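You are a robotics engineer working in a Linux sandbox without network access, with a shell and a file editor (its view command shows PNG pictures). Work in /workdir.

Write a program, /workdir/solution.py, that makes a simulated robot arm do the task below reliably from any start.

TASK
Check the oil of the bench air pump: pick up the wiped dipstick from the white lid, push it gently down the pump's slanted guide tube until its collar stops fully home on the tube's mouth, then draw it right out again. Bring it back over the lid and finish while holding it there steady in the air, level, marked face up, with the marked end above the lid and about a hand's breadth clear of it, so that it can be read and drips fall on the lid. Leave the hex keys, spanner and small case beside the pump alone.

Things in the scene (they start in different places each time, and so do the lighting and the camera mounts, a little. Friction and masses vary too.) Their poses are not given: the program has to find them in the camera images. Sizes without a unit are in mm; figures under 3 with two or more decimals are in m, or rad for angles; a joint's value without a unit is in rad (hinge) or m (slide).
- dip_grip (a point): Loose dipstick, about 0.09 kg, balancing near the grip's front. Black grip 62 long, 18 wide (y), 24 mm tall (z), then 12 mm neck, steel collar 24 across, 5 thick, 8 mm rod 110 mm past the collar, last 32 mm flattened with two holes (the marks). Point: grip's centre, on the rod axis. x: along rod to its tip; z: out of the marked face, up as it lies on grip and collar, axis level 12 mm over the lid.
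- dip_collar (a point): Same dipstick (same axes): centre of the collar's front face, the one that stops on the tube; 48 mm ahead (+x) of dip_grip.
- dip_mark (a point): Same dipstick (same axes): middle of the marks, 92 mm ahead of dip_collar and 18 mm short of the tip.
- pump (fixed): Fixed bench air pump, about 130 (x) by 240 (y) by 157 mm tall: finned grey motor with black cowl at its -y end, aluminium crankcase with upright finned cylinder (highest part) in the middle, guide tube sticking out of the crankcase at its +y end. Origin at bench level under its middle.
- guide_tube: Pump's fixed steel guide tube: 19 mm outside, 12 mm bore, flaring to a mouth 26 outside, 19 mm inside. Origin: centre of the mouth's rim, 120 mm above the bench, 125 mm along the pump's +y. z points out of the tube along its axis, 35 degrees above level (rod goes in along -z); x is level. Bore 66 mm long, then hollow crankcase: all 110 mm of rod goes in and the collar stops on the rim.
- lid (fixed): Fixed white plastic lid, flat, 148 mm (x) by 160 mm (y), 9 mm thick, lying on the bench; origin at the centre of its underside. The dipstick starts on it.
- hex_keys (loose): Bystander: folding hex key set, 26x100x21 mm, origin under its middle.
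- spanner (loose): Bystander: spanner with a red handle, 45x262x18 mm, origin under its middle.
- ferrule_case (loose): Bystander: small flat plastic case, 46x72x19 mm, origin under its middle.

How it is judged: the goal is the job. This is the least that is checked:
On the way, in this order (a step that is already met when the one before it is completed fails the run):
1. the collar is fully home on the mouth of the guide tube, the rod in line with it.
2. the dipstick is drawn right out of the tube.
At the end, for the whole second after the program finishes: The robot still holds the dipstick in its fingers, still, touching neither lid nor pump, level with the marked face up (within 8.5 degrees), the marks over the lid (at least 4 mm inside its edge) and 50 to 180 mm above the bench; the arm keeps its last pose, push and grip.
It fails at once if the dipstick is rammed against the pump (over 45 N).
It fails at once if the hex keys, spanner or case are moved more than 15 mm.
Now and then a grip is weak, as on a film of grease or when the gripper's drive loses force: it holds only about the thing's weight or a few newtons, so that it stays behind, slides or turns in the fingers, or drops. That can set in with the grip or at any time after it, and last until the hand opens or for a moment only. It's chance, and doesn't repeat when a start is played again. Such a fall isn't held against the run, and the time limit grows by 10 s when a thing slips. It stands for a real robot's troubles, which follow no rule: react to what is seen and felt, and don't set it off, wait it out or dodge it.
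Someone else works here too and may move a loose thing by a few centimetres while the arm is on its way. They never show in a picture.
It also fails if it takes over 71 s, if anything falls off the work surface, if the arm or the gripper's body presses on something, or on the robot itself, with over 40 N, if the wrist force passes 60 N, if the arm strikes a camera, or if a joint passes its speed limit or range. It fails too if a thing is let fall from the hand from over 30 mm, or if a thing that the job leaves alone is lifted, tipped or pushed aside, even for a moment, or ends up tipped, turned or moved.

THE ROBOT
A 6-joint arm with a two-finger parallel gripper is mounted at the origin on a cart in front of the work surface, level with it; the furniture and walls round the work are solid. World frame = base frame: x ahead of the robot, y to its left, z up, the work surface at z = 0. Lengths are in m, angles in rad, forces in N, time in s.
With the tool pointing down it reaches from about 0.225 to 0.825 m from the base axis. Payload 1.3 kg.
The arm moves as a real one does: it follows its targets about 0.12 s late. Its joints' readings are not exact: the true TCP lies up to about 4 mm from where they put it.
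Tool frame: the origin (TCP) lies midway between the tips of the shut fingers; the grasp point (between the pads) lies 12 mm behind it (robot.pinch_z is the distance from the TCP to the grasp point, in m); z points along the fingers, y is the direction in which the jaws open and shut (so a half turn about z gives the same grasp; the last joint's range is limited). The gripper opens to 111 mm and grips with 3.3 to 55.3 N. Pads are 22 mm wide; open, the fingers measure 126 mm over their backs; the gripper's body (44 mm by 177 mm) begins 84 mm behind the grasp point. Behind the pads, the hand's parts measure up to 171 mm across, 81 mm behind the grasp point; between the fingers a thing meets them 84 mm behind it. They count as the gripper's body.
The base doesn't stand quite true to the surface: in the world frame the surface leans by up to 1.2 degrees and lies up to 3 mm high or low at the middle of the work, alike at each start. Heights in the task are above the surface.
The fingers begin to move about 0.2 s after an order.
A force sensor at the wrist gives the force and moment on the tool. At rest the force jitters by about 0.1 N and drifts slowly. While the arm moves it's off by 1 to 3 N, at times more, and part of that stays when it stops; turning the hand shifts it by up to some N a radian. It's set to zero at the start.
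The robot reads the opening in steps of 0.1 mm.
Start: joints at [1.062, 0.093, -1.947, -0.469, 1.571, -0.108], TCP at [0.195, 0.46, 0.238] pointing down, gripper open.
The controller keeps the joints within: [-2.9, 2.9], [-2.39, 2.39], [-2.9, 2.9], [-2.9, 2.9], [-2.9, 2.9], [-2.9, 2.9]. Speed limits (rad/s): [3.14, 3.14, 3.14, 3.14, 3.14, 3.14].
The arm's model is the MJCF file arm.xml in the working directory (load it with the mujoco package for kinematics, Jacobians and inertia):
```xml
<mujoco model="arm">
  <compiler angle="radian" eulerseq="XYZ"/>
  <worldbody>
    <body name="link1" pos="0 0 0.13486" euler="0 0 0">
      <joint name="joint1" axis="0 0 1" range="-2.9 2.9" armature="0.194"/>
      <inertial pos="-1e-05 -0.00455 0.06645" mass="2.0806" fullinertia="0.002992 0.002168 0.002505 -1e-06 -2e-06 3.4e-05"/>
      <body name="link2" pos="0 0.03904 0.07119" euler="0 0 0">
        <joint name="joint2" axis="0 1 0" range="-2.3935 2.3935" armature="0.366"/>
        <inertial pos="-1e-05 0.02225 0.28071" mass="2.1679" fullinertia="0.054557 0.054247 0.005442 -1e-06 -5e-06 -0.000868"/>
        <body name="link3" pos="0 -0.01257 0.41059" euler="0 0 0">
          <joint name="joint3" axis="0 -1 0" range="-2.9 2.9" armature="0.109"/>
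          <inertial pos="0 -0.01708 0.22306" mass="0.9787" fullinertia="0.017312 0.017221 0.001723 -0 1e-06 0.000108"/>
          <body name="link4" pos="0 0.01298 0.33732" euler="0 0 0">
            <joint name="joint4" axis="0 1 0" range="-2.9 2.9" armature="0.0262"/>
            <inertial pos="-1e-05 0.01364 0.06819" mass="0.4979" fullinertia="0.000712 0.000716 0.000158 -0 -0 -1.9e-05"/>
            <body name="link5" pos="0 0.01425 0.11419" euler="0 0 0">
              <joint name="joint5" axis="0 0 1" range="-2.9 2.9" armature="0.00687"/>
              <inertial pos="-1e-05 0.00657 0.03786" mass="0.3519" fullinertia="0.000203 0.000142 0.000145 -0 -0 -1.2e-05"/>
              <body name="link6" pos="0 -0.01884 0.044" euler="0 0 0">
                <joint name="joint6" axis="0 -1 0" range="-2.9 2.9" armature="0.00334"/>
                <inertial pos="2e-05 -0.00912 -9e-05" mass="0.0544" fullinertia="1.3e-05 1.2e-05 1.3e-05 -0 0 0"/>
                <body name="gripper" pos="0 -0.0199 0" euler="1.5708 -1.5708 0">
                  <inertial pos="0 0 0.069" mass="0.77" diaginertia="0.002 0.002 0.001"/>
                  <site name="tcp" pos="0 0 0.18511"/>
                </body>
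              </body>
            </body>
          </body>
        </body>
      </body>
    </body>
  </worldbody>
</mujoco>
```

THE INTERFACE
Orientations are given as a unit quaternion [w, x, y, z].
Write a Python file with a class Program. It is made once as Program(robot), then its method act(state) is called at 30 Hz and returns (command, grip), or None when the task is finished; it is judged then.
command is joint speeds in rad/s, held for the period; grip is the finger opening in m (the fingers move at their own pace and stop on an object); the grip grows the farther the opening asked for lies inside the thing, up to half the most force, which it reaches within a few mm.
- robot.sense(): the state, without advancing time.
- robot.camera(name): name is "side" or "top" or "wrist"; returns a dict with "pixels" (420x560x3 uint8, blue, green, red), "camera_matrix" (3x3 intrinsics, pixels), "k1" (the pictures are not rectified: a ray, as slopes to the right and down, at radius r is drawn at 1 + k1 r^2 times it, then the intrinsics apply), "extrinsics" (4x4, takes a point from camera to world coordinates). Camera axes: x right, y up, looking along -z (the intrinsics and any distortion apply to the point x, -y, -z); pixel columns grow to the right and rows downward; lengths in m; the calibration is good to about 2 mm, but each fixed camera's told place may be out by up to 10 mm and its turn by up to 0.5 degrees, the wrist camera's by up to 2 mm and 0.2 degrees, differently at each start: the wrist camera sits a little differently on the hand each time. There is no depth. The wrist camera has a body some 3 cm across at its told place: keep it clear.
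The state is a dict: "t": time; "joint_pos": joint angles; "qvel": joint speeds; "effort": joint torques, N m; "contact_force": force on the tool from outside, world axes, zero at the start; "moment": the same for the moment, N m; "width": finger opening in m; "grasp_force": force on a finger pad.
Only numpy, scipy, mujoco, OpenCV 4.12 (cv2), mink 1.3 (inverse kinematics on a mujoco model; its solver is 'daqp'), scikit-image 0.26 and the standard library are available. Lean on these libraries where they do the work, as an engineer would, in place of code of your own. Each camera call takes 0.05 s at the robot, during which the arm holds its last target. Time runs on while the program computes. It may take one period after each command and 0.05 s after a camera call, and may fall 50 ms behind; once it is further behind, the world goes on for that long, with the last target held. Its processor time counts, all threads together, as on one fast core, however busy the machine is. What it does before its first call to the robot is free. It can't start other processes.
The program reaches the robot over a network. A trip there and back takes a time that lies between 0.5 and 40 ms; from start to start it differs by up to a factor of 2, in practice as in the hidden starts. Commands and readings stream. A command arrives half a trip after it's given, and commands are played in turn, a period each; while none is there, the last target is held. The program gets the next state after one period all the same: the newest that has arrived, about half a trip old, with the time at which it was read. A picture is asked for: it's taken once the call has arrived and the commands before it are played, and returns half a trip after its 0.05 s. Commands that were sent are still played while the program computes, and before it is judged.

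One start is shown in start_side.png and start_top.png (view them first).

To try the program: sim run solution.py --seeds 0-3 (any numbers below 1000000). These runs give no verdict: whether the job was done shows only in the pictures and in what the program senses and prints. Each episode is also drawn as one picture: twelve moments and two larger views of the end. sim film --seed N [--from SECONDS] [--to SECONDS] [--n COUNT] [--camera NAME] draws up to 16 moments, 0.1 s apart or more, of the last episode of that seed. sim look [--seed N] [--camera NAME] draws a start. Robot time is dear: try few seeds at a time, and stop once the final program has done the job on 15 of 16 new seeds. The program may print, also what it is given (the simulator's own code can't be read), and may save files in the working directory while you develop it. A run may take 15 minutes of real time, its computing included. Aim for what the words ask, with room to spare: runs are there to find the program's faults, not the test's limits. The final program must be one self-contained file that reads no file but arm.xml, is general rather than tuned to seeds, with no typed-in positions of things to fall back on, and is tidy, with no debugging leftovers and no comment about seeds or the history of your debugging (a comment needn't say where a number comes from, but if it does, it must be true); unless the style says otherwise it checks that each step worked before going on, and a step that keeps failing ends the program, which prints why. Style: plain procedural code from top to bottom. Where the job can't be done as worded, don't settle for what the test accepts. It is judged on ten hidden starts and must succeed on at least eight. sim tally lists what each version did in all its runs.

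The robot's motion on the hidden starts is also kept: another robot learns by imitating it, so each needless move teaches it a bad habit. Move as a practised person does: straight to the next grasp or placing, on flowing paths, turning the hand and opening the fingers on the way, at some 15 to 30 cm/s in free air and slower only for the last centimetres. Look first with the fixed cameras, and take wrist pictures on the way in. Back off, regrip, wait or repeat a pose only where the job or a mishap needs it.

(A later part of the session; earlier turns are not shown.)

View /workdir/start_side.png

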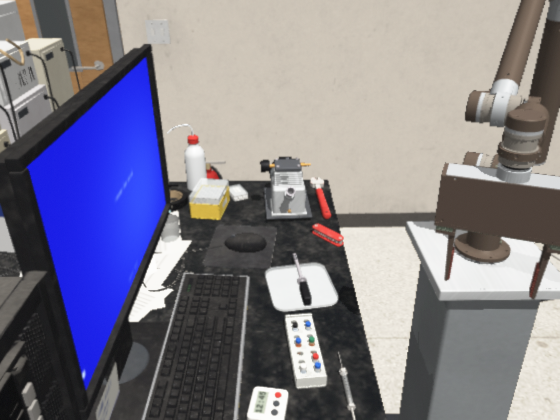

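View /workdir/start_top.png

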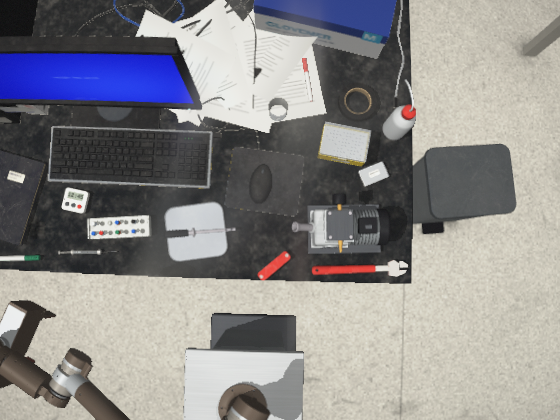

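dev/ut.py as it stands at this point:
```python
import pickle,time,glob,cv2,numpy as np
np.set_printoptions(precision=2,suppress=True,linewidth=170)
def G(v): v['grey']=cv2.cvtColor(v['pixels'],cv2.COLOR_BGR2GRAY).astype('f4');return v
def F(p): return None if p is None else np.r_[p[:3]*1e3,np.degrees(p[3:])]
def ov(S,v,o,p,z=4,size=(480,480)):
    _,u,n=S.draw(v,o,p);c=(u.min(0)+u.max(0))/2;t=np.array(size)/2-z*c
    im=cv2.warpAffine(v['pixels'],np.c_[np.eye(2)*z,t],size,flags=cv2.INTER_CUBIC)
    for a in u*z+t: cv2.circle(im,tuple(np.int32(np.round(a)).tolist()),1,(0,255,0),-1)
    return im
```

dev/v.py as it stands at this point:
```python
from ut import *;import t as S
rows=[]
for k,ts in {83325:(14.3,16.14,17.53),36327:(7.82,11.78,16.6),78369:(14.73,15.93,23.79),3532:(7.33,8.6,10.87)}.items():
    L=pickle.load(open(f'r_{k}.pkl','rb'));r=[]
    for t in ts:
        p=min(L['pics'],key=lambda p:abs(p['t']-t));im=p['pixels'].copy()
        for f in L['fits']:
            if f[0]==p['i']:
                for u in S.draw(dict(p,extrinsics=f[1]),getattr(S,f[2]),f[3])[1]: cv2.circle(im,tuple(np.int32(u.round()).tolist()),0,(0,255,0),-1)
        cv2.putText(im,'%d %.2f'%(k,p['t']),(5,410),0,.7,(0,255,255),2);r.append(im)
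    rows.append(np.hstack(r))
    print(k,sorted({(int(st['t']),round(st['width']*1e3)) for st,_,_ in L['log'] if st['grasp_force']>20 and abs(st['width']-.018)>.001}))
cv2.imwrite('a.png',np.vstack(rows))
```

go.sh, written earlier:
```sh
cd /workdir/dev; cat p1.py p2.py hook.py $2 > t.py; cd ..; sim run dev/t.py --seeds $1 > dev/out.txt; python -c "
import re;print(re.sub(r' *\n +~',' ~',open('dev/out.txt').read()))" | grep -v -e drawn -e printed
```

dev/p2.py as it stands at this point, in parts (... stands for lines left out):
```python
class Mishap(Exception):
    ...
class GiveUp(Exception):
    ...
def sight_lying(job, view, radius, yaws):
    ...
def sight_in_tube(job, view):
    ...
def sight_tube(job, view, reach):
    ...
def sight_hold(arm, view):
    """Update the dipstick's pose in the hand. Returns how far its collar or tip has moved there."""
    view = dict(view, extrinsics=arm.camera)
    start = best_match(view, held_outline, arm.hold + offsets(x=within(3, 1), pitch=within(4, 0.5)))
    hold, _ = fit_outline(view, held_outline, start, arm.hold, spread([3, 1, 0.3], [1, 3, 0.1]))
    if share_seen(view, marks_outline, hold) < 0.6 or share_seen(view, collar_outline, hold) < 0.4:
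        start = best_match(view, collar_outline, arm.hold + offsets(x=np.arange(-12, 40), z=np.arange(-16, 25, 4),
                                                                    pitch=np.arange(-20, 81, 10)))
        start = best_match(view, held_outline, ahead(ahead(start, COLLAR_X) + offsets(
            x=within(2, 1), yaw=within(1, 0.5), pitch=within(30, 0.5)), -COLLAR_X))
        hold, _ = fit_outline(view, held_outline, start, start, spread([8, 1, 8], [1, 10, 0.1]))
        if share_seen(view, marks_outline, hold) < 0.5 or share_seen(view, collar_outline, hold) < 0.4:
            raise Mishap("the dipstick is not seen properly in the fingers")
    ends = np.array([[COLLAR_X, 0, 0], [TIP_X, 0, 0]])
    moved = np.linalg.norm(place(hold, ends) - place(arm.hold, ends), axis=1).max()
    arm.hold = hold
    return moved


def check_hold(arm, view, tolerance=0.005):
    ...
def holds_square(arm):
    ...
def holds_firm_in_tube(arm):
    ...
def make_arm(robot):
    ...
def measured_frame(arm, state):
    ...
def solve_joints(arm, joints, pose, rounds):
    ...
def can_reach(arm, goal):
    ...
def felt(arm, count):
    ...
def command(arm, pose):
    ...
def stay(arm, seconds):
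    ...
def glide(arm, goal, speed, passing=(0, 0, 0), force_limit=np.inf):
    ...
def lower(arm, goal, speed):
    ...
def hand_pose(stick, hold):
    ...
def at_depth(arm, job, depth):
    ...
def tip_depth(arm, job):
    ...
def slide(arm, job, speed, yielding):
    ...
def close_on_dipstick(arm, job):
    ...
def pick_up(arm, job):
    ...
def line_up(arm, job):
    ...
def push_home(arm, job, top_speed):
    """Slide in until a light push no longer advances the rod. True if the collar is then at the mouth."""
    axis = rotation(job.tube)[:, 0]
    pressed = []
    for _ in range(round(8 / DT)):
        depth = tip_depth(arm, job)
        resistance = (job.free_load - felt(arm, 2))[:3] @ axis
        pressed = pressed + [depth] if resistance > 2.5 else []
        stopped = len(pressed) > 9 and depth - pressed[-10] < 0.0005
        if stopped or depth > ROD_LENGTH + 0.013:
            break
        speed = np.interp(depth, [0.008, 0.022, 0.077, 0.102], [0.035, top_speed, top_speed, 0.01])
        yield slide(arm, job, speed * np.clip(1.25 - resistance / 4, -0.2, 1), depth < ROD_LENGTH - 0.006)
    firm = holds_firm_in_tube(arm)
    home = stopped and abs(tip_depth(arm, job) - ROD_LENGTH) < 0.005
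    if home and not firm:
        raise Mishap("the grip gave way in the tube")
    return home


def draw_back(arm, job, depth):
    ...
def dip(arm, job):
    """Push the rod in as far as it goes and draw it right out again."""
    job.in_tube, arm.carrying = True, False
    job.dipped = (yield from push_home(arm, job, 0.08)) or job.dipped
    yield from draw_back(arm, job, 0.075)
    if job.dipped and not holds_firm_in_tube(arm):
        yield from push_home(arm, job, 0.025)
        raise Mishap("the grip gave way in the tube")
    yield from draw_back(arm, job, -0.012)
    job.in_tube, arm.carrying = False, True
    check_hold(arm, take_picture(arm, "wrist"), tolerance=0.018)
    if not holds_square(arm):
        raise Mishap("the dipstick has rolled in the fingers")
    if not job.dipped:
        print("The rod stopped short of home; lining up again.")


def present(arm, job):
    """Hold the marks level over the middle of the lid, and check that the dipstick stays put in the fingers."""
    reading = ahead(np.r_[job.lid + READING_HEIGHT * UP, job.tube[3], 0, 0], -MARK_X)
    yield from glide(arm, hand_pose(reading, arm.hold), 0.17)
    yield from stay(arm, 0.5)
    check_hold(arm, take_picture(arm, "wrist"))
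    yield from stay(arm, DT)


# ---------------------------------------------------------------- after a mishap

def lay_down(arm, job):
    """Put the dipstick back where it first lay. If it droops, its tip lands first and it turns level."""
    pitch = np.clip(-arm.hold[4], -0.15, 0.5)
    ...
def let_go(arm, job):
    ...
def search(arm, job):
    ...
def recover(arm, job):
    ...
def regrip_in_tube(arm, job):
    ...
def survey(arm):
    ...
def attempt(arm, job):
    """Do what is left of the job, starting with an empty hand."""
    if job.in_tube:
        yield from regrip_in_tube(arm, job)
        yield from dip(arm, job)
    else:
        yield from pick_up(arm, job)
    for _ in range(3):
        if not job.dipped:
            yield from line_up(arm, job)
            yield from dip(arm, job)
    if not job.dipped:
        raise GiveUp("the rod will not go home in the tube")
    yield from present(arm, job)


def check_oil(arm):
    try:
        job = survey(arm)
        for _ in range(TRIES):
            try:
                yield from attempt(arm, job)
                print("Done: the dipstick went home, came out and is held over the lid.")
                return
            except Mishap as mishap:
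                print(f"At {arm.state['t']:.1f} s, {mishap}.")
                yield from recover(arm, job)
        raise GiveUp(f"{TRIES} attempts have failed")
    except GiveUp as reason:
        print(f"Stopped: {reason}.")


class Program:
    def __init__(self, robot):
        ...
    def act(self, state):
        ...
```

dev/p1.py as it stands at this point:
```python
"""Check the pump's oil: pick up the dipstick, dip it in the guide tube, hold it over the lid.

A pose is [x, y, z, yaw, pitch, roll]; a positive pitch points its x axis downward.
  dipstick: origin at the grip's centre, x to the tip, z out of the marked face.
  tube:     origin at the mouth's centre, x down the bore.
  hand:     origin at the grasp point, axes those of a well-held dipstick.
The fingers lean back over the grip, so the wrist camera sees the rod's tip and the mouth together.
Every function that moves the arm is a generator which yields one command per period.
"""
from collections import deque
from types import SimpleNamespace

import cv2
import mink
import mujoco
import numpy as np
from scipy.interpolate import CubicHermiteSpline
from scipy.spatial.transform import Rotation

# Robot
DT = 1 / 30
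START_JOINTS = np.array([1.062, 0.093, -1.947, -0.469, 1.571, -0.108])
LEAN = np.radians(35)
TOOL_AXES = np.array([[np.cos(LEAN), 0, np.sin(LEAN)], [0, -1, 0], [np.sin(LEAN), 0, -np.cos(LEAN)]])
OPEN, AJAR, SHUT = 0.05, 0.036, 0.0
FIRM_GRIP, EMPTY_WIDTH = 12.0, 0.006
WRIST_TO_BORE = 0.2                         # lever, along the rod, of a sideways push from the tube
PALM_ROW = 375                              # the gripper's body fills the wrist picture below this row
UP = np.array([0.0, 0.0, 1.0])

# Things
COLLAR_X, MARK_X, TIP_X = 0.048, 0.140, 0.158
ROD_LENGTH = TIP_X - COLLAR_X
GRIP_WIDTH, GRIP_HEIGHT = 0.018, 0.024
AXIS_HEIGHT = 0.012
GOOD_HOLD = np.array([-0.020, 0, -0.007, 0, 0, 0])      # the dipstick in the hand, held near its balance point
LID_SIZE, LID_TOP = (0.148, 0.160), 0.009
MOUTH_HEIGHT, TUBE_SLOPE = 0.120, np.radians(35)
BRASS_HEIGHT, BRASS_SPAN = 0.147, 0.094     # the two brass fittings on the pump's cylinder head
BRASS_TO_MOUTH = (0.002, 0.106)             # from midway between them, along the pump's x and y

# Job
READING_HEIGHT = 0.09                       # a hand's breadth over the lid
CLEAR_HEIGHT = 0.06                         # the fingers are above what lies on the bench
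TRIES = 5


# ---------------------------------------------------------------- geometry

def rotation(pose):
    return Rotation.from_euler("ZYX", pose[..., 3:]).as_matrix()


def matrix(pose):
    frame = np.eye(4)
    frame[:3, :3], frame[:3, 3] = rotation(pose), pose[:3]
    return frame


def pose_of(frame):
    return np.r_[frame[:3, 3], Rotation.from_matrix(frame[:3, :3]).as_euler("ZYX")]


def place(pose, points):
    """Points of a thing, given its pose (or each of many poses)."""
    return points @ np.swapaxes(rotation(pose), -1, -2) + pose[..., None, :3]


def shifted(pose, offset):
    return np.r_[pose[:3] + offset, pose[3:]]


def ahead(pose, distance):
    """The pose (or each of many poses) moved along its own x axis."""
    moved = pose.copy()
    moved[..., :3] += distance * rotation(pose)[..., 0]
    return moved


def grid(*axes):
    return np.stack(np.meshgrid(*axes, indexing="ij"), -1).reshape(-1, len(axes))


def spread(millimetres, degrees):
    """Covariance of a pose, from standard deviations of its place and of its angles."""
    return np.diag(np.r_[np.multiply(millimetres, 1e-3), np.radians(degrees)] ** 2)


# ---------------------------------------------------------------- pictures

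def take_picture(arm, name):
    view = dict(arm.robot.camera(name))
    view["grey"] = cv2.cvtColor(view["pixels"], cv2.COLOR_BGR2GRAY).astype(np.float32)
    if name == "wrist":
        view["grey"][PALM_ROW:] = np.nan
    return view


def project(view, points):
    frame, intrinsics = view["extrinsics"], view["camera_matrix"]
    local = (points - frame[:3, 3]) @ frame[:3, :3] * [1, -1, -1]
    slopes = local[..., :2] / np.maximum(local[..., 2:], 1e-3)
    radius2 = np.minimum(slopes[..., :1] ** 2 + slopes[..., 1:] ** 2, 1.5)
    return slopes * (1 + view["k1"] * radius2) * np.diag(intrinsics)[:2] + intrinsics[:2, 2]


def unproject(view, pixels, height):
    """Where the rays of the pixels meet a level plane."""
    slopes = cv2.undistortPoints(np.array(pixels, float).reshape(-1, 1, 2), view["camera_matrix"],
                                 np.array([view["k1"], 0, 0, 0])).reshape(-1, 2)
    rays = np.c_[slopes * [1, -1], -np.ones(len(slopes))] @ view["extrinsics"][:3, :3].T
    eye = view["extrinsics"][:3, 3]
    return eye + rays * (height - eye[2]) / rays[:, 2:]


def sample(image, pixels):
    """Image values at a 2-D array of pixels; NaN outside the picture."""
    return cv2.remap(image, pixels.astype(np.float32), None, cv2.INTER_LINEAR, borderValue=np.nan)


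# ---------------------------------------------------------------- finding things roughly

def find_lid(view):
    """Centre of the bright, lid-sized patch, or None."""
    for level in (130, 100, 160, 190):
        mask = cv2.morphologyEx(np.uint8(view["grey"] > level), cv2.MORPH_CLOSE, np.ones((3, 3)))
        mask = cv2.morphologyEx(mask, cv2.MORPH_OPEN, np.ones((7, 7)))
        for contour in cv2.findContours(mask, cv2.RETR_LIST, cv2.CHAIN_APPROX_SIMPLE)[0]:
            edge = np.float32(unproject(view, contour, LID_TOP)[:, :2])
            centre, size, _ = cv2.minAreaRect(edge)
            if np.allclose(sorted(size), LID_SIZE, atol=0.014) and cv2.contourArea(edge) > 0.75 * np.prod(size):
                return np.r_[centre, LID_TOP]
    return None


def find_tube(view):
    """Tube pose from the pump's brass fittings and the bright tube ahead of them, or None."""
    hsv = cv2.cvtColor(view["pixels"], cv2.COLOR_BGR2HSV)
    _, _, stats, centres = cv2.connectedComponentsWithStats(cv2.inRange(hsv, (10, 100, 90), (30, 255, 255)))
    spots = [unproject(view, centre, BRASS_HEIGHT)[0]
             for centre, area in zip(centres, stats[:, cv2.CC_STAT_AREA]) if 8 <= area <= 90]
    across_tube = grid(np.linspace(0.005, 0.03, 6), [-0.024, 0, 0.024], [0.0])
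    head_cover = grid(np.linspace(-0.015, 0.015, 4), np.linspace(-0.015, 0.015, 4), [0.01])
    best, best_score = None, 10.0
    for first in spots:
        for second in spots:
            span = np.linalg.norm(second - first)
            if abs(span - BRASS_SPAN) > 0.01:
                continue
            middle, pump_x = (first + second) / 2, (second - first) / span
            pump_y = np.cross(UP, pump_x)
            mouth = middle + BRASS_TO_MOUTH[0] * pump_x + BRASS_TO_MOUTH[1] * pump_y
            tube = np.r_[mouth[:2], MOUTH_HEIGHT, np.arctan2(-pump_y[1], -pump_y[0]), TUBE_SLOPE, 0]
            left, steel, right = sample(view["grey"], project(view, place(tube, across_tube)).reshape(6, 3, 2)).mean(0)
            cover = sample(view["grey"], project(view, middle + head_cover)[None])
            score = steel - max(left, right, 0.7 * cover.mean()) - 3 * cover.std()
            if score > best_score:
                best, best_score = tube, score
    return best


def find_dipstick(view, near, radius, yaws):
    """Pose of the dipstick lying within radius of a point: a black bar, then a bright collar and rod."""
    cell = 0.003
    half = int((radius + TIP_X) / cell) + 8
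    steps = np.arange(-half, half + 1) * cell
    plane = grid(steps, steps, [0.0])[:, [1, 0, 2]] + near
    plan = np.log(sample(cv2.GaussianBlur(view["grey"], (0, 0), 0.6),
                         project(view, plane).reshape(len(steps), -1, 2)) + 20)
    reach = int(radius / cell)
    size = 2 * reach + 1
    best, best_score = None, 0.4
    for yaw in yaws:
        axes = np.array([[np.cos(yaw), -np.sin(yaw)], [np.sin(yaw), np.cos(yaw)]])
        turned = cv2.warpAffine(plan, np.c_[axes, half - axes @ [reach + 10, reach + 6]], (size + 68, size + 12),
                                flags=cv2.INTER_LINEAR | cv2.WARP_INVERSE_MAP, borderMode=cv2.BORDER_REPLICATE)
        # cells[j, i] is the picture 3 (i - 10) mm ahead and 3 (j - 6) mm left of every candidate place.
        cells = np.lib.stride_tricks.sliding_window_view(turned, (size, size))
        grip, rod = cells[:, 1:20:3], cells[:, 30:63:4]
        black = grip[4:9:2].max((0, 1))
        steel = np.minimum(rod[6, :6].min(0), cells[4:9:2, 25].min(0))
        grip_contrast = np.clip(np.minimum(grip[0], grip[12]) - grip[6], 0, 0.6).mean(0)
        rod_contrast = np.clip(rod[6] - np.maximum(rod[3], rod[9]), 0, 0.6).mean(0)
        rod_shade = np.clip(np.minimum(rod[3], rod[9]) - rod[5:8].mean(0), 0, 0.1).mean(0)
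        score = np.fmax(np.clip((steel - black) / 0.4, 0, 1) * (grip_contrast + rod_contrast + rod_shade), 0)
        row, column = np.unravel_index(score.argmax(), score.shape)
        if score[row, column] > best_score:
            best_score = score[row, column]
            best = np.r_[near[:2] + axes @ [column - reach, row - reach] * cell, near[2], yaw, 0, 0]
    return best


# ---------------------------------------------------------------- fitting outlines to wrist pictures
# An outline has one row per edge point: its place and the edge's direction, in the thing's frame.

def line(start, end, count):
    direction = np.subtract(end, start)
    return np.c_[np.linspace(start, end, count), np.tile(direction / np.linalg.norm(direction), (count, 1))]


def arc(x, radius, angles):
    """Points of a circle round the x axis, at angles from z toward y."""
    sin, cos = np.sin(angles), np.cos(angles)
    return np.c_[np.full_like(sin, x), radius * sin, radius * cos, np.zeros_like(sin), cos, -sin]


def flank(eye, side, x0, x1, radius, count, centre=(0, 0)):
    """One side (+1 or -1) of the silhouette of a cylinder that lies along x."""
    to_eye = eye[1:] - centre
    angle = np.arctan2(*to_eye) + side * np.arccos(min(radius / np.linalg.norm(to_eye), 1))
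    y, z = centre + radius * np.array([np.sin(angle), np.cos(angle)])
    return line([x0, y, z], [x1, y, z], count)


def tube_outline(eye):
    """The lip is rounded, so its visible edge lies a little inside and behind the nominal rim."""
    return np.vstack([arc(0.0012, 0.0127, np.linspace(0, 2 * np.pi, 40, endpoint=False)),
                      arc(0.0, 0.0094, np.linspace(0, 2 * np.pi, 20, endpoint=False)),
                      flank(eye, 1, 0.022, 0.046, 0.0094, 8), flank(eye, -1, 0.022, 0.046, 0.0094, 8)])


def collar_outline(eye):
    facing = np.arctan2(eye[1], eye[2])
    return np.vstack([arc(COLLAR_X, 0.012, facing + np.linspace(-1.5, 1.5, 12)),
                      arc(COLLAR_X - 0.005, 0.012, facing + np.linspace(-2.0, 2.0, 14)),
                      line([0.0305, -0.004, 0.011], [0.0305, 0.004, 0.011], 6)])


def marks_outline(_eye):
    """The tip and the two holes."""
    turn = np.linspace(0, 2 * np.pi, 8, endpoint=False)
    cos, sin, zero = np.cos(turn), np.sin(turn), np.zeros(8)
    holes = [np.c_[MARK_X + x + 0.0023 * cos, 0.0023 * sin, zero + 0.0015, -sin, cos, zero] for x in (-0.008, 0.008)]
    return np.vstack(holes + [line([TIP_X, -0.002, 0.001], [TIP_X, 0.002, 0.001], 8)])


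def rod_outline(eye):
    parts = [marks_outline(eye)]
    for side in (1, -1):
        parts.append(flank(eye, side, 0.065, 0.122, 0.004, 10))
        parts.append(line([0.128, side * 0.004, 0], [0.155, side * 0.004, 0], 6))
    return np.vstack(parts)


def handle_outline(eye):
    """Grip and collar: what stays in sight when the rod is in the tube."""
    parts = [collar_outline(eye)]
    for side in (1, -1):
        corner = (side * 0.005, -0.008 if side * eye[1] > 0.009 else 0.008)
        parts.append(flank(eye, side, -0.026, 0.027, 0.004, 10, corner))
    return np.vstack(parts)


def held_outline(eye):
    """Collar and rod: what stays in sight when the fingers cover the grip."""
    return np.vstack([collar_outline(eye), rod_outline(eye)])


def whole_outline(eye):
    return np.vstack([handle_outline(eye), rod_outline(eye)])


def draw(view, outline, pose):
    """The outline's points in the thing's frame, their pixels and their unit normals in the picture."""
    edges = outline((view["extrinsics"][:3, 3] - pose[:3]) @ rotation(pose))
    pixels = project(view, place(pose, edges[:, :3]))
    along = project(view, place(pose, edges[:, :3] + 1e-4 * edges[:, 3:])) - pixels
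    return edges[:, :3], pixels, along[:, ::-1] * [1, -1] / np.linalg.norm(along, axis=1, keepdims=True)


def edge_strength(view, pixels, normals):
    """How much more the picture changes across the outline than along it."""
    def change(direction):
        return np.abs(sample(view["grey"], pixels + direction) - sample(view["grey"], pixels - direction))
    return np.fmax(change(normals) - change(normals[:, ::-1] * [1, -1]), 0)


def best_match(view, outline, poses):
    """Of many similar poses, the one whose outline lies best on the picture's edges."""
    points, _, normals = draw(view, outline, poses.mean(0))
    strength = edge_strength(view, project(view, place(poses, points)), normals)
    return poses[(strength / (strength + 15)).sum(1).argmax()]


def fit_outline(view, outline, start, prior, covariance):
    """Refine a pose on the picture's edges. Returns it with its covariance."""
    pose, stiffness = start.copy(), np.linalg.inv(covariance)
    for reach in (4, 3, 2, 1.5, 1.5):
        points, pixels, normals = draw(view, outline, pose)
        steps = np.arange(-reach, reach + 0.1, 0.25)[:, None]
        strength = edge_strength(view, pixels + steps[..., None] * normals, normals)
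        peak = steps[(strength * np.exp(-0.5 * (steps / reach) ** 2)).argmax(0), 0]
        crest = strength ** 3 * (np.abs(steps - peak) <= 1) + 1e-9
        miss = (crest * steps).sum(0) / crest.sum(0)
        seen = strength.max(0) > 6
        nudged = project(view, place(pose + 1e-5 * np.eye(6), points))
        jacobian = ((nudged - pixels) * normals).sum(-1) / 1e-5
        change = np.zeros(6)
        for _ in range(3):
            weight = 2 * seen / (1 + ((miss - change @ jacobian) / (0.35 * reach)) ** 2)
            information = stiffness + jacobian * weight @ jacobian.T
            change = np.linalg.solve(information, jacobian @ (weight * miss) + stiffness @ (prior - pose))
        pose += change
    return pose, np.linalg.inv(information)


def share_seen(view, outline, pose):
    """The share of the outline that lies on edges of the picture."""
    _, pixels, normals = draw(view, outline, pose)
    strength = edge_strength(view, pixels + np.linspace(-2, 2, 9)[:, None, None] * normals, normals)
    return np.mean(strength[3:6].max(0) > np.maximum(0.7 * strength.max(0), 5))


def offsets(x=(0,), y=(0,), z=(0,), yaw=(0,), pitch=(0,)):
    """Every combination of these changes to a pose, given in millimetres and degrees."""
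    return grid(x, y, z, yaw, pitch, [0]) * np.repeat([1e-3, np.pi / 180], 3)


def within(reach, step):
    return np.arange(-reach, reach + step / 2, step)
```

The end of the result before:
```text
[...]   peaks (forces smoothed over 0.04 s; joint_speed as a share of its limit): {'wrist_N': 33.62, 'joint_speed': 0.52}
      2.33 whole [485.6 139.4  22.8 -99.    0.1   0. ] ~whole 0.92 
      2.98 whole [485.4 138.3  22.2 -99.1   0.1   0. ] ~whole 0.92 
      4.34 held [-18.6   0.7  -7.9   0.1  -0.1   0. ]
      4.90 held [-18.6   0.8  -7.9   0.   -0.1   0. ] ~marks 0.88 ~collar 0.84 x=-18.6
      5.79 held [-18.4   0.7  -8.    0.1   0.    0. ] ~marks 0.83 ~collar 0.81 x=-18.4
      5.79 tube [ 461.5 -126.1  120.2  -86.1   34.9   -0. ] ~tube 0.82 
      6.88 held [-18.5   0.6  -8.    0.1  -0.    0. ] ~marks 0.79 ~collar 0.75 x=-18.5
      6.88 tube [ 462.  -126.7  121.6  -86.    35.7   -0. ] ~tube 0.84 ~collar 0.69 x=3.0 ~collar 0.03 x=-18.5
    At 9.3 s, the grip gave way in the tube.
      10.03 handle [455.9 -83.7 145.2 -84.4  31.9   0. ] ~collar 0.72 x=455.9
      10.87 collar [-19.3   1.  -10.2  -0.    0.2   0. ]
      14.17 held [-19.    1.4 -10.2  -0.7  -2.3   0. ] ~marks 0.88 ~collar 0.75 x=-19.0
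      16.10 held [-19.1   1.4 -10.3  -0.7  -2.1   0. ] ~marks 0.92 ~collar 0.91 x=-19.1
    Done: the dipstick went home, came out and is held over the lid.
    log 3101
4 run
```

```bash
cd /workdir/dev; sed -i 's/push_home(arm, job, 0.08)/push_home(arm, job, 0.055)/; s/\[0.008, 0.022, 0.077, 0.102\]/[0.008, 0.02, 0.085, 0.103]/; s/draw_back(arm, job, -0.012)/draw_back(arm, job, -0.02)/; s/marks_outline, hold) < 0.6 or/marks_outline, hold) < 0.52 or/' p2.py; bash go.sh 9; bash go.sh 11
```

```bash
cd /workdir; mkdir -p dev/looks; for i in $(seq 200 239); do f=$(sim look --seed $i --camera top | sed 's/.*picture: //'); mv $f dev/looks/$i.png; done; cd dev; cat > v.py <<'E'
from ut import *;from p1 import *
v=pickle.load(open('s3.pkl','rb'))['top'];T=[]
for f in sorted(glob.glob('looks/*')):
    im=cv2.imread(f);assert im.shape[:2]==(420,560),im.shape
    w=G(dict(v,pixels=im));l=find_lid(w);t=find_tube(w)
    d=None if l is None else find_dipstick(w,l+.012*UP,.1,np.radians(within(180,3)))
    if l is None or t is None or d is None: print(f,l,t,d)
    P=lambda p:tuple(np.int32(project(w,p[:3]).round()).tolist())
    if l is not None:cv2.circle(im,P(l),2,(255,0,0),-1)
    if t is not None:cv2.line(im,P(t),P(ahead(t,-.06)),(0,255,0))
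    if d is not None:cv2.line(im,P(d),P(ahead(d,TIP_X)),(255,0,255))
    T.append(im[160:290,140:420])
cv2.imwrite('a.png',np.vstack([np.hstack(T[i:i+5]) for i in range(0,40,5)]))
E
python v.py
```

View /workdir/dev/a.png

```text
seed 9: ran (21.7 s)
  peaks (forces smoothed over 0.04 s; joint_speed as a share of its limit): {'wrist_N': 9.67, 'joint_speed': 0.55}
      2.29 whole [476.7 194.7  23.6 -95.7   0.1   0. ] ~whole 0.94 
      3.02 whole [476.3 193.7  22.7 -95.5   0.1   0. ] ~whole 0.87 
      4.39 held [-18.8  -0.2  -7.9  -0.    0.    0. ]
      4.96 held [-18.8  -0.1  -8.   -0.    0.    0. ] ~marks 0.92 ~collar 0.81 x=-18.8
    At 5.7 s, the grip has gone weak.
      7.72 whole [481.4 193.3  20.7 -95.3  -0.2   0. ] ~whole 0.88 
      8.12 whole [480.4 194.8  21.1 -95.   -0.2   0. ] ~whole 0.88 
      9.46 held [-20.6  -0.1  -7.5   0.    0.1   0. ]
      10.03 held [-20.6  -0.2  -7.5   0.1   0.    0. ] ~marks 0.83 ~collar 0.88 x=-20.6
      11.09 held [-20.6  -0.3  -7.5   0.2   0.    0. ] ~marks 0.83 ~collar 0.81 x=-20.6
      11.09 tube [ 483.  -125.8  121.4  -78.1   35.    -0. ] ~tube 0.64 
      12.32 held [-20.6  -0.2  -7.6   0.1   0.    0. ] ~marks 0.79 ~collar 0.81 x=-20.6
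      12.32 tube [ 483.5 -126.3  122.7  -78.3   35.8   -0. ] ~tube 0.76 
      18.05 held [-20.4  -0.2  -7.7   0.1   0.1   0. ] ~marks 0.83 ~collar 0.91 x=-20.4
      20.28 held [-20.6  -0.2  -7.7   0.1  -0.    0. ] ~marks 0.88 ~collar 0.88 x=-20.6
    Done: the dipstick went home, came out and is held over the lid.
    log 14702
1 run

seed 11: ran (16.42 s)
  peaks (forces smoothed over 0.04 s; joint_speed as a share of its limit): {'wrist_N': 10.45, 'joint_speed': 0.52}
      2.33 whole [510.  129.3  20.9 -99.4   0.    0. ] ~whole 0.93 
      3.02 whole [510.4 128.   19.1 -99.3  -0.2  -0. ] ~whole 0.91 
      4.42 held [-19.3   0.1  -7.   -0.2   0.1   0. ]
      4.98 held [-19.3   0.2  -7.   -0.2   0.1   0. ] ~marks 0.83 ~collar 0.84 x=-19.3
      6.25 held [-19.3   0.1  -7.   -0.1   0.1   0. ] ~marks 0.79 ~collar 0.75 x=-19.3
      6.25 tube [ 432.4 -126.9  118.9  -70.2   34.8    0. ] ~tube 0.84 
      7.47 held [-19.3  -0.1  -7.1  -0.    0.1   0. ] ~marks 0.88 ~collar 0.81 x=-19.3
      7.47 tube [ 433.6 -127.3  119.3  -70.6   35.6   -0. ] ~tube 0.75 
      13.07 held [-19.3  -0.2  -7.1   0.    0.1   0. ] ~marks 0.83 ~collar 0.81 x=-19.3
      15.00 held [-19.3   0.1  -7.1  -0.1   0.    0. ] ~marks 0.92 ~collar 0.81 x=-19.3
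    Done: the dipstick went home, came out and is held over the lid.
    log 34695
1 run
```

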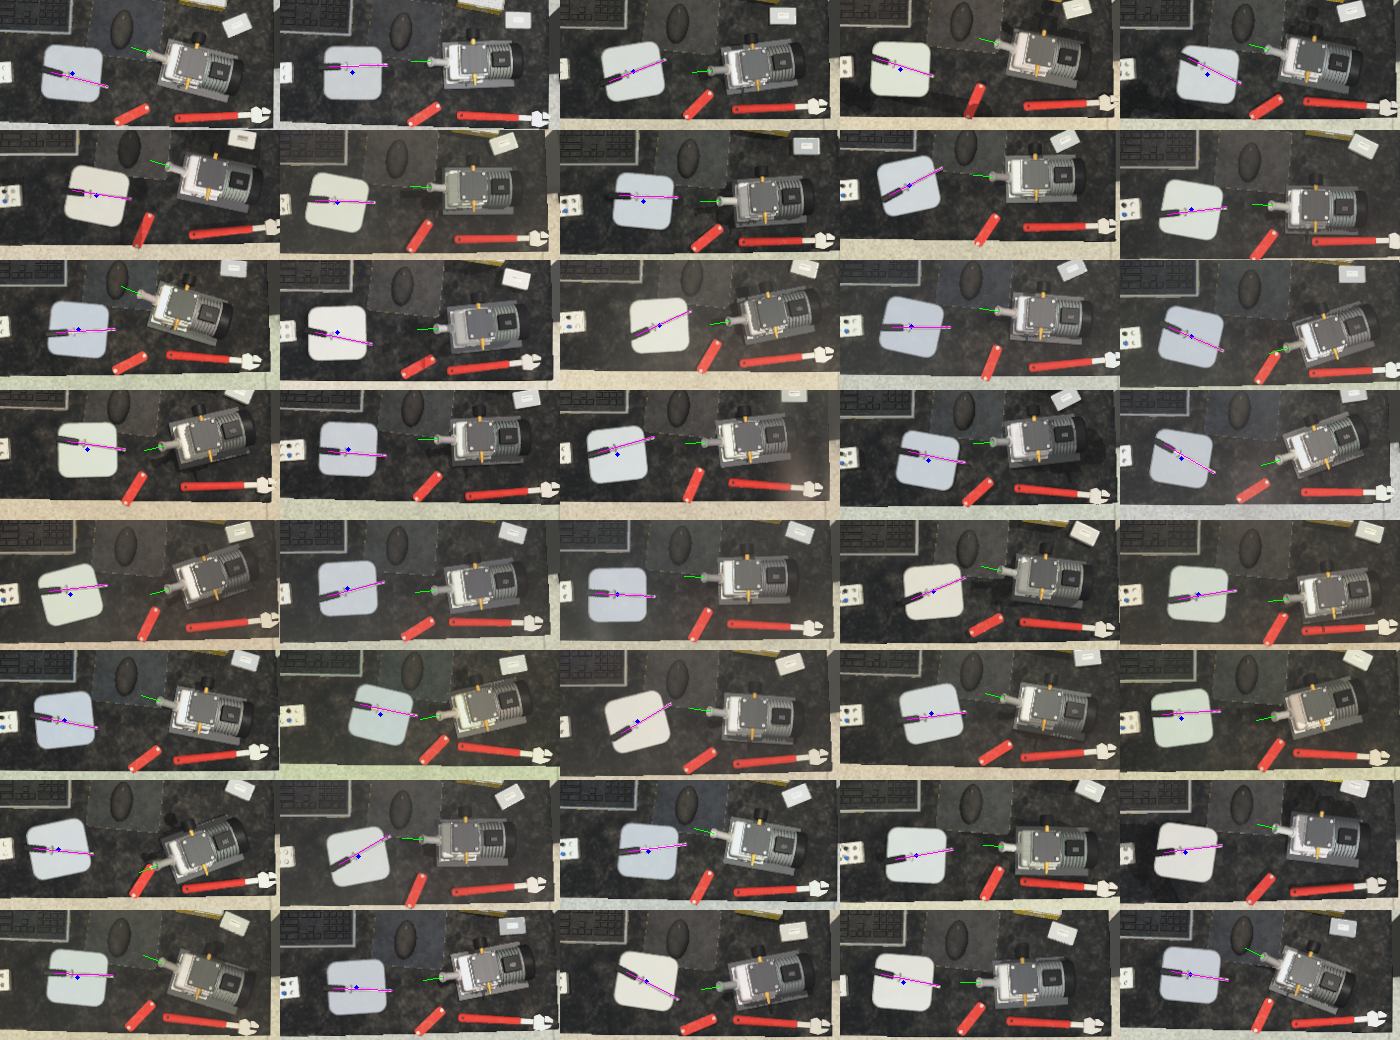

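```bash
cd /workdir/dev; python - <<'E'
s=open('p2.py').read()
def R(a,b):
    global s
    assert s.count(a)==1,a
    s=s.replace(a,b)
R('''    if home and not firm:''','''    print(f"The push ended {1000 * tip_depth(arm, job):.0f} mm past the mouth: {'home' if home else 'not home'}.")
    if home and not firm:''')
R('''    if not job.dipped:
        print("The rod stopped short of home; lining up again.")
''','')
R('''    yield from stay(arm, DT)
''','''    yield from stay(arm, DT)
    held = measured_frame(arm, arm.state) @ matrix(arm.hold)
    tilt = np.degrees(np.arccos(min(held[2, 2], 1)))
    if tilt > 5:
        raise Mishap("the dipstick is not level")
    height = (held @ [MARK_X, 0, 0, 1])[2] - job.lid[2]
    print(f"Done: the marks are {1000 * height:.0f} mm over the lid, {tilt:.1f} degrees off level.")
''')
R('''                print("Done: the dipstick went home, came out and is held over the lid.")
''','')
open('p2.py','w').write(s)
s=open('p1.py').read()
R("max(left, right, 0.7","max((left + right) / 2, 0.7")
open('p1.py','w').write(s)
E
cp a.png a_old.png; python v.py; cmp a.png a_old.png && echo same detections; cat p1.py p2.py > ../solution.py; cd ..; awk 'length>120' solution.py; wc -l solution.py; sim run solution.py --seeds 1000-1007
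```

```text
same detections
777 solution.py
seed 1000: ran (15.96 s)
  peaks (forces smoothed over 0.04 s; joint_speed as a share of its limit): {'wrist_N': 9.13, 'joint_speed': 0.52}
  printed:
    The push ended 109 mm past the mouth: home.
    Done: the marks are 90 mm over the lid, 0.1 degrees off level.
seed 1001: ran (15.72 s)
  peaks (forces smoothed over 0.04 s; joint_speed as a share of its limit): {'wrist_N': 11.12, 'joint_speed': 0.51}
  printed:
    The push ended 110 mm past the mouth: home.
    Done: the marks are 90 mm over the lid, 0.1 degrees off level.
seed 1002: ran (16.27 s)
  peaks (forces smoothed over 0.04 s; joint_speed as a share of its limit): {'wrist_N': 7.04, 'joint_speed': 0.52}
  printed:
    The push ended 109 mm past the mouth: home.
    Done: the marks are 90 mm over the lid, 0.0 degrees off level.
seed 1003: ran (16.37 s)
  peaks (forces smoothed over 0.04 s; joint_speed as a share of its limit): {'wrist_N': 8.73, 'joint_speed': 0.53}
  printed:
    The push ended 109 mm past the mouth: home.
    Done: the marks are 90 mm over the lid, 0.0 degrees off level.
seed 1004: ran (18.52 s)
  peaks (forces smoothed over 0.04 s; joint_speed as a share of its limit): {'wrist_N': 8.89, 'joint_speed': 0.53}
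  printed:
    At 4.3 s, the grip has gone weak.
    The push ended 107 mm past the mouth: home.
    Done: the marks are 90 mm over the lid, 0.1 degrees off level.
seed 1005: ran (16.27 s)
  peaks (forces smoothed over 0.04 s; joint_speed as a share of its limit): {'wrist_N': 10.0, 'joint_speed': 0.55}
  printed:
    The push ended 110 mm past the mouth: home.
    Done: the marks are 90 mm over the lid, 0.0 degrees off level.
seed 1006: ran (16.04 s)
  peaks (forces smoothed over 0.04 s; joint_speed as a share of its limit): {'wrist_N': 8.76, 'joint_speed': 0.51}
  printed:
    The push ended 111 mm past the mouth: home.
    Done: the marks are 90 mm over the lid, 0.0 degrees off level.
seed 1007: ran (15.4 s)
  peaks (forces smoothed over 0.04 s; joint_speed as a share of its limit): {'wrist_N': 8.74, 'joint_speed': 0.49}
  printed:
    The push ended 109 mm past the mouth: home.
    Done: the marks are 90 mm over the lid, 0.1 degrees off level.
seed 1000 drawn, picture: /workdir/pics/film_47_1000.png
seed 1001 drawn, picture: /workdir/pics/film_47_1001.png
seed 1002 drawn, picture: /workdir/pics/film_47_1002.png
seed 1003 drawn, picture: /workdir/pics/film_47_1003.png
seed 1004 drawn, picture: /workdir/pics/film_47_1004.png
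seed 1005 drawn, picture: /workdir/pics/film_47_1005.png
seed 1006 drawn, picture: /workdir/pics/film_47_1006.png
seed 1007 drawn, picture: /workdir/pics/film_47_1007.png
8 run
```

```bash
cd /workdir; sim run solution.py --seeds 1008-1015 | grep -v -e drawn -e printed; sim tally; python - <<'E'
import cv2,glob,numpy as np
T=[cv2.resize(cv2.imread(glob.glob(f'pics/film_*_{s}.png')[0])[675:],(640,240),interpolation=cv2.INTER_AREA) for s in range(1000,1016)]+[np.zeros((240,640,3),'u1')]*2
cv2.imwrite('dev/a.png',np.vstack([np.hstack(T[i:i+3]) for i in range(0,18,3)]))
E
```

View /workdir/dev/a.png

```bash
cd /workdir; f=$(sim film --seed 1004 --from 12.9 --to 15.4 --n 6 --camera wrist | sed 's/.*picture: //'); cp $f dev/b.png
```

View /workdir/dev/b.png

```text
seed 1008: ran (16.39 s)
  peaks (forces smoothed over 0.04 s; joint_speed as a share of its limit): {'wrist_N': 8.04, 'joint_speed': 0.54}
    The push ended 109 mm past the mouth: home.
    Done: the marks are 90 mm over the lid, 0.0 degrees off level.
seed 1009: ran (15.5 s)
  peaks (forces smoothed over 0.04 s; joint_speed as a share of its limit): {'wrist_N': 10.39, 'joint_speed': 0.52}
    The push ended 109 mm past the mouth: home.
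    Done: the marks are 90 mm over the lid, 0.1 degrees off level.
seed 1010: ran (15.69 s)
  peaks (forces smoothed over 0.04 s; joint_speed as a share of its limit): {'wrist_N': 11.29, 'joint_speed': 0.52}
    The push ended 111 mm past the mouth: home.
    Done: the marks are 91 mm over the lid, 0.1 degrees off level.
seed 1011: ran (15.71 s)
  peaks (forces smoothed over 0.04 s; joint_speed as a share of its limit): {'wrist_N': 10.26, 'joint_speed': 0.49}
    The push ended 110 mm past the mouth: home.
    Done: the marks are 90 mm over the lid, 0.1 degrees off level.
seed 1012: ran (16.46 s)
  peaks (forces smoothed over 0.04 s; joint_speed as a share of its limit): {'wrist_N': 8.8, 'joint_speed': 0.54}
    The push ended 110 mm past the mouth: home.
    Done: the marks are 90 mm over the lid, 0.0 degrees off level.
seed 1013: ran (15.61 s)
  peaks (forces smoothed over 0.04 s; joint_speed as a share of its limit): {'wrist_N': 8.57, 'joint_speed': 0.52}
    The push ended 109 mm past the mouth: home.
    Done: the marks are 90 mm over the lid, 0.1 degrees off level.
seed 1014: ran (15.94 s)
  peaks (forces smoothed over 0.04 s; joint_speed as a share of its limit): {'wrist_N': 8.92, 'joint_speed': 0.51}
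    The push ended 110 mm past the mouth: home.
    Done: the marks are 90 mm over the lid, 0.1 degrees off level.
seed 1015: ran (16.59 s)
  peaks (forces smoothed over 0.04 s; joint_speed as a share of its limit): {'wrist_N': 9.36, 'joint_speed': 0.55}
    The push ended 110 mm past the mouth: home.
    Done: the marks are 90 mm over the lid, 0.0 degrees off level.
8 run
version 1, dev/cap.py: 6 runs, on seeds 0-5; peak wrist force 0 N, highest fall 0 mm, largest shift of a thing to be left alone 0 mm
version 2, dev/ex.py: 3 runs, on seeds 0-2; peak wrist force 3 N, highest fall 0 mm, largest shift of a thing to be left alone 0 mm
version 3, dev/t.py: 4 runs, on seeds 0-3; peak wrist force 13 N, highest fall 0 mm, largest shift of a thing to be left alone 0 mm
version 4, dev/t.py: 14 runs, on seeds 2-15; peak wrist force 16 N, highest fall 0 mm, largest shift of a thing to be left alone 0 mm
version 5, dev/t.py: 6 runs, on seeds 0-5; peak wrist force 60 N, highest fall 111 mm, largest shift of a thing to be left alone 0 mm
version 6, dev/t.py: 4 runs, on seeds 0-3; peak wrist force 34 N, highest fall 78 mm, largest shift of a thing to be left alone 0 mm
version 7, dev/t.py: 2 runs, on seeds 9,11; peak wrist force 10 N, highest fall 0 mm, largest shift of a thing to be left alone 0 mm
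version 8, solution.py as it stands: 16 runs, on seeds 1000-1015; peak wrist force 11 N, highest fall 0 mm, largest shift of a thing to be left alone 0 mm
```

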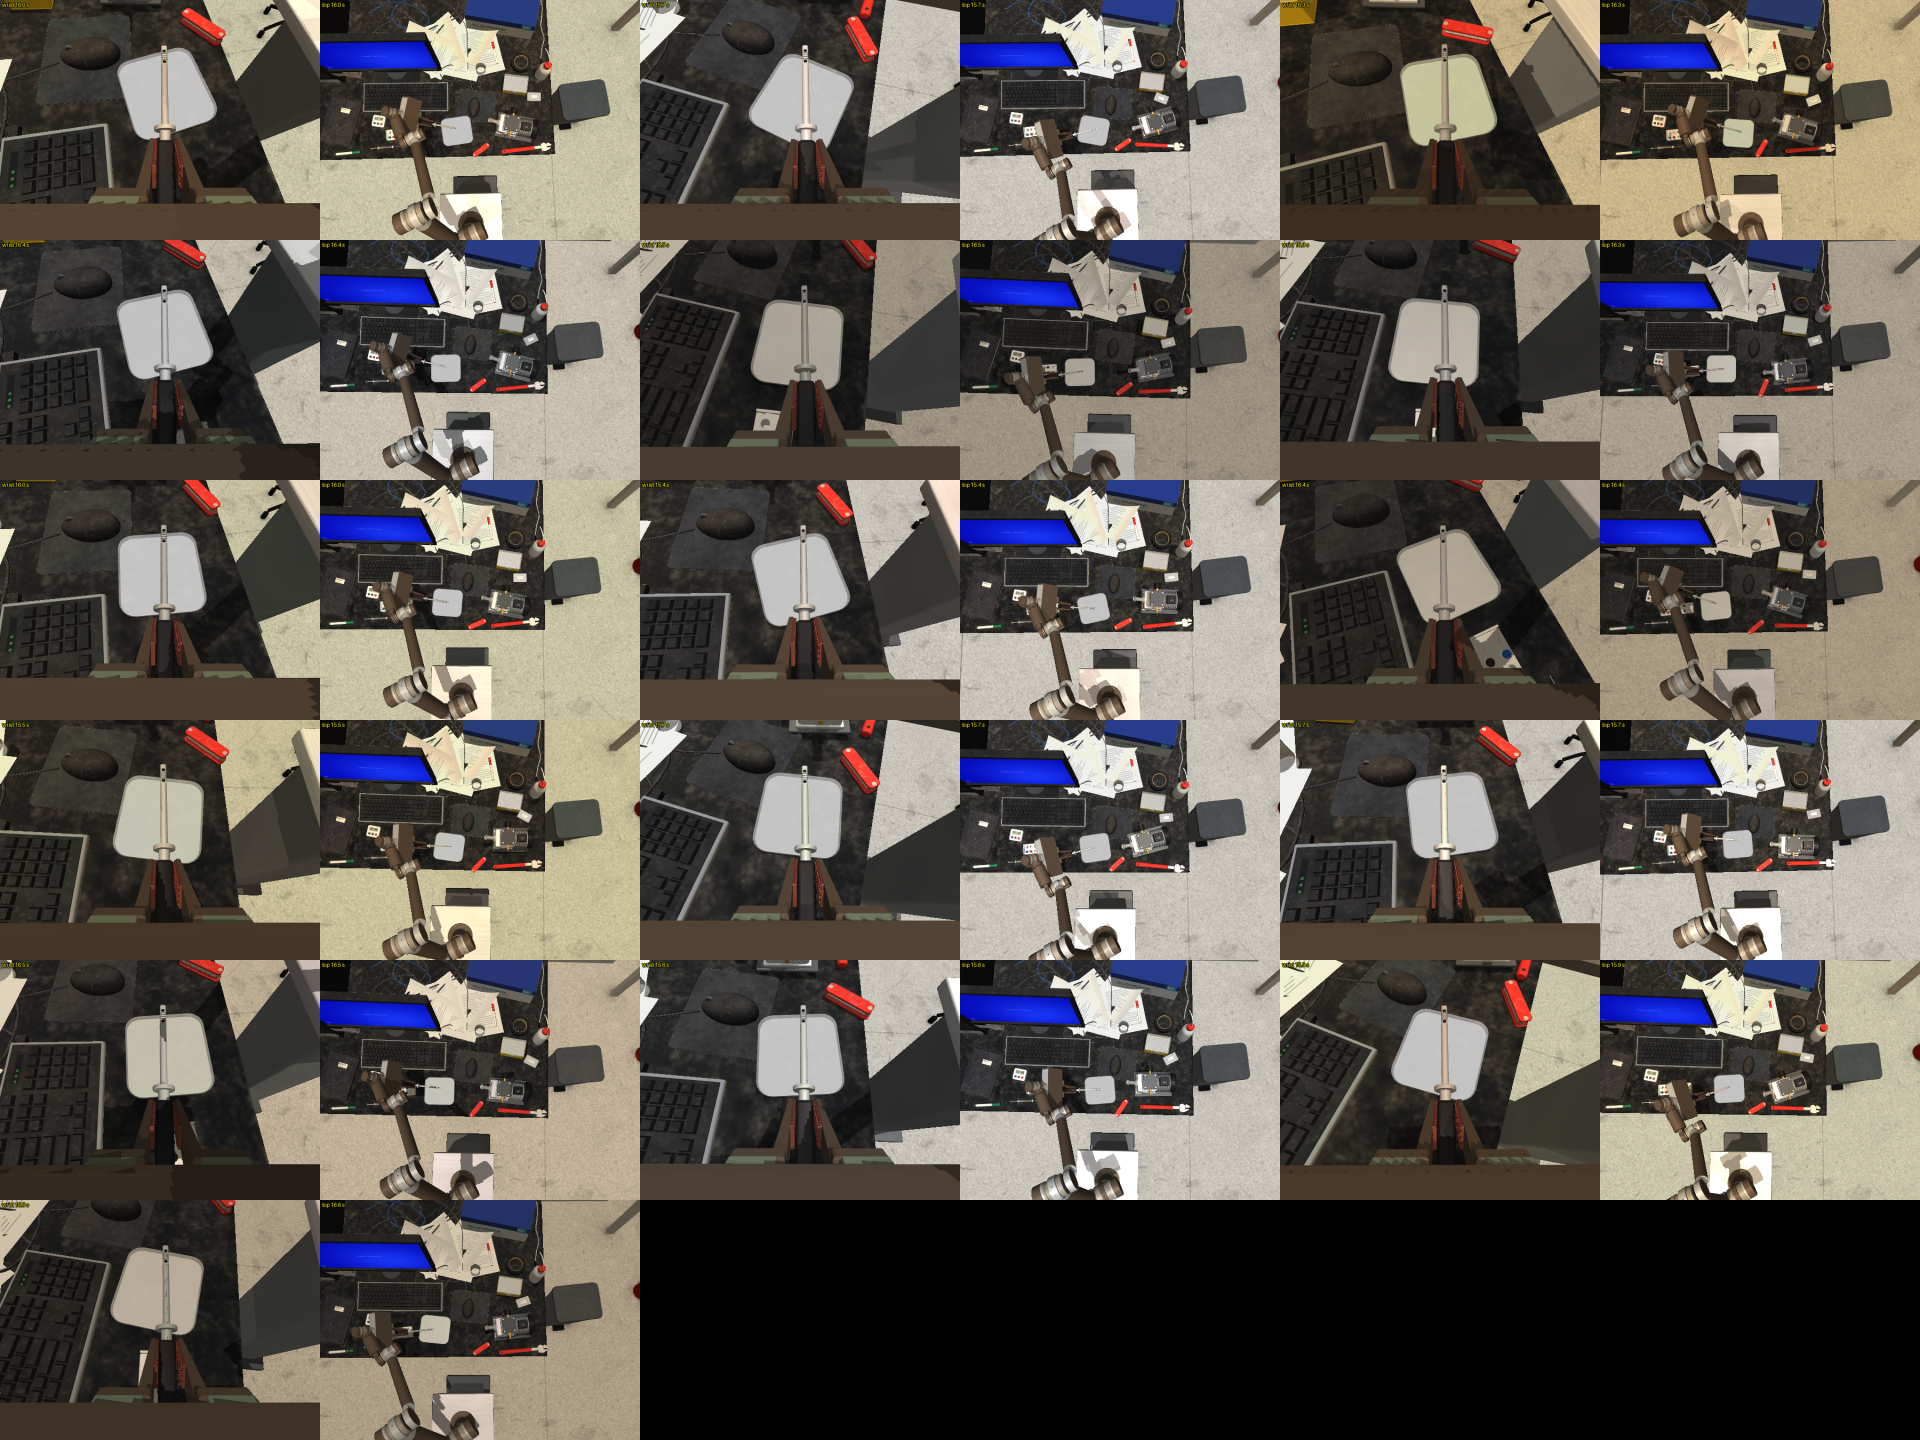

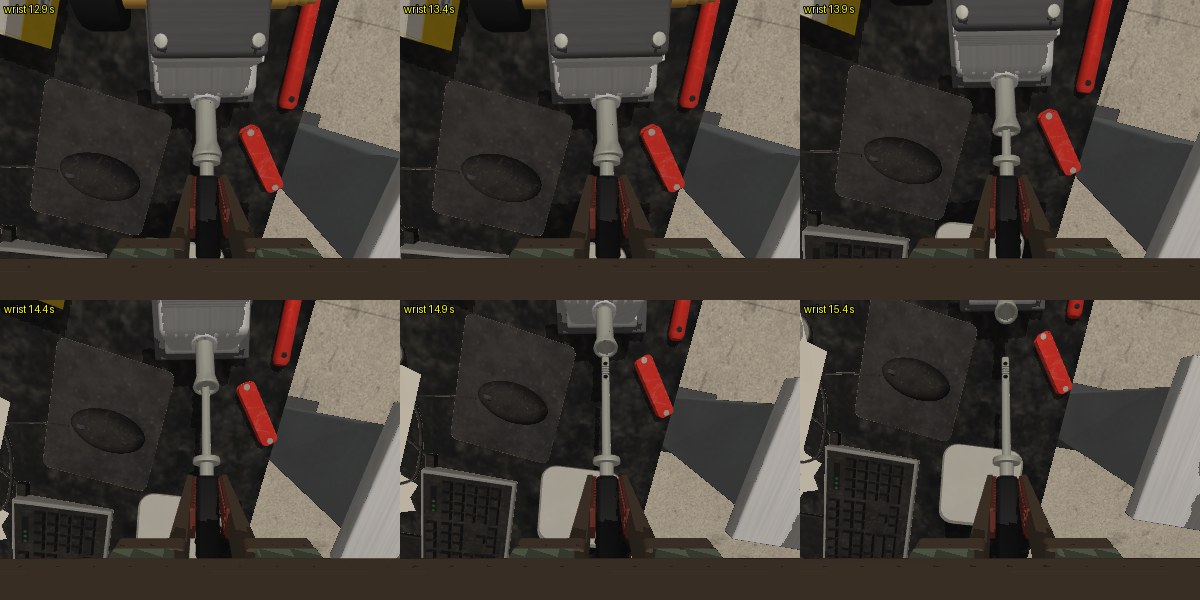

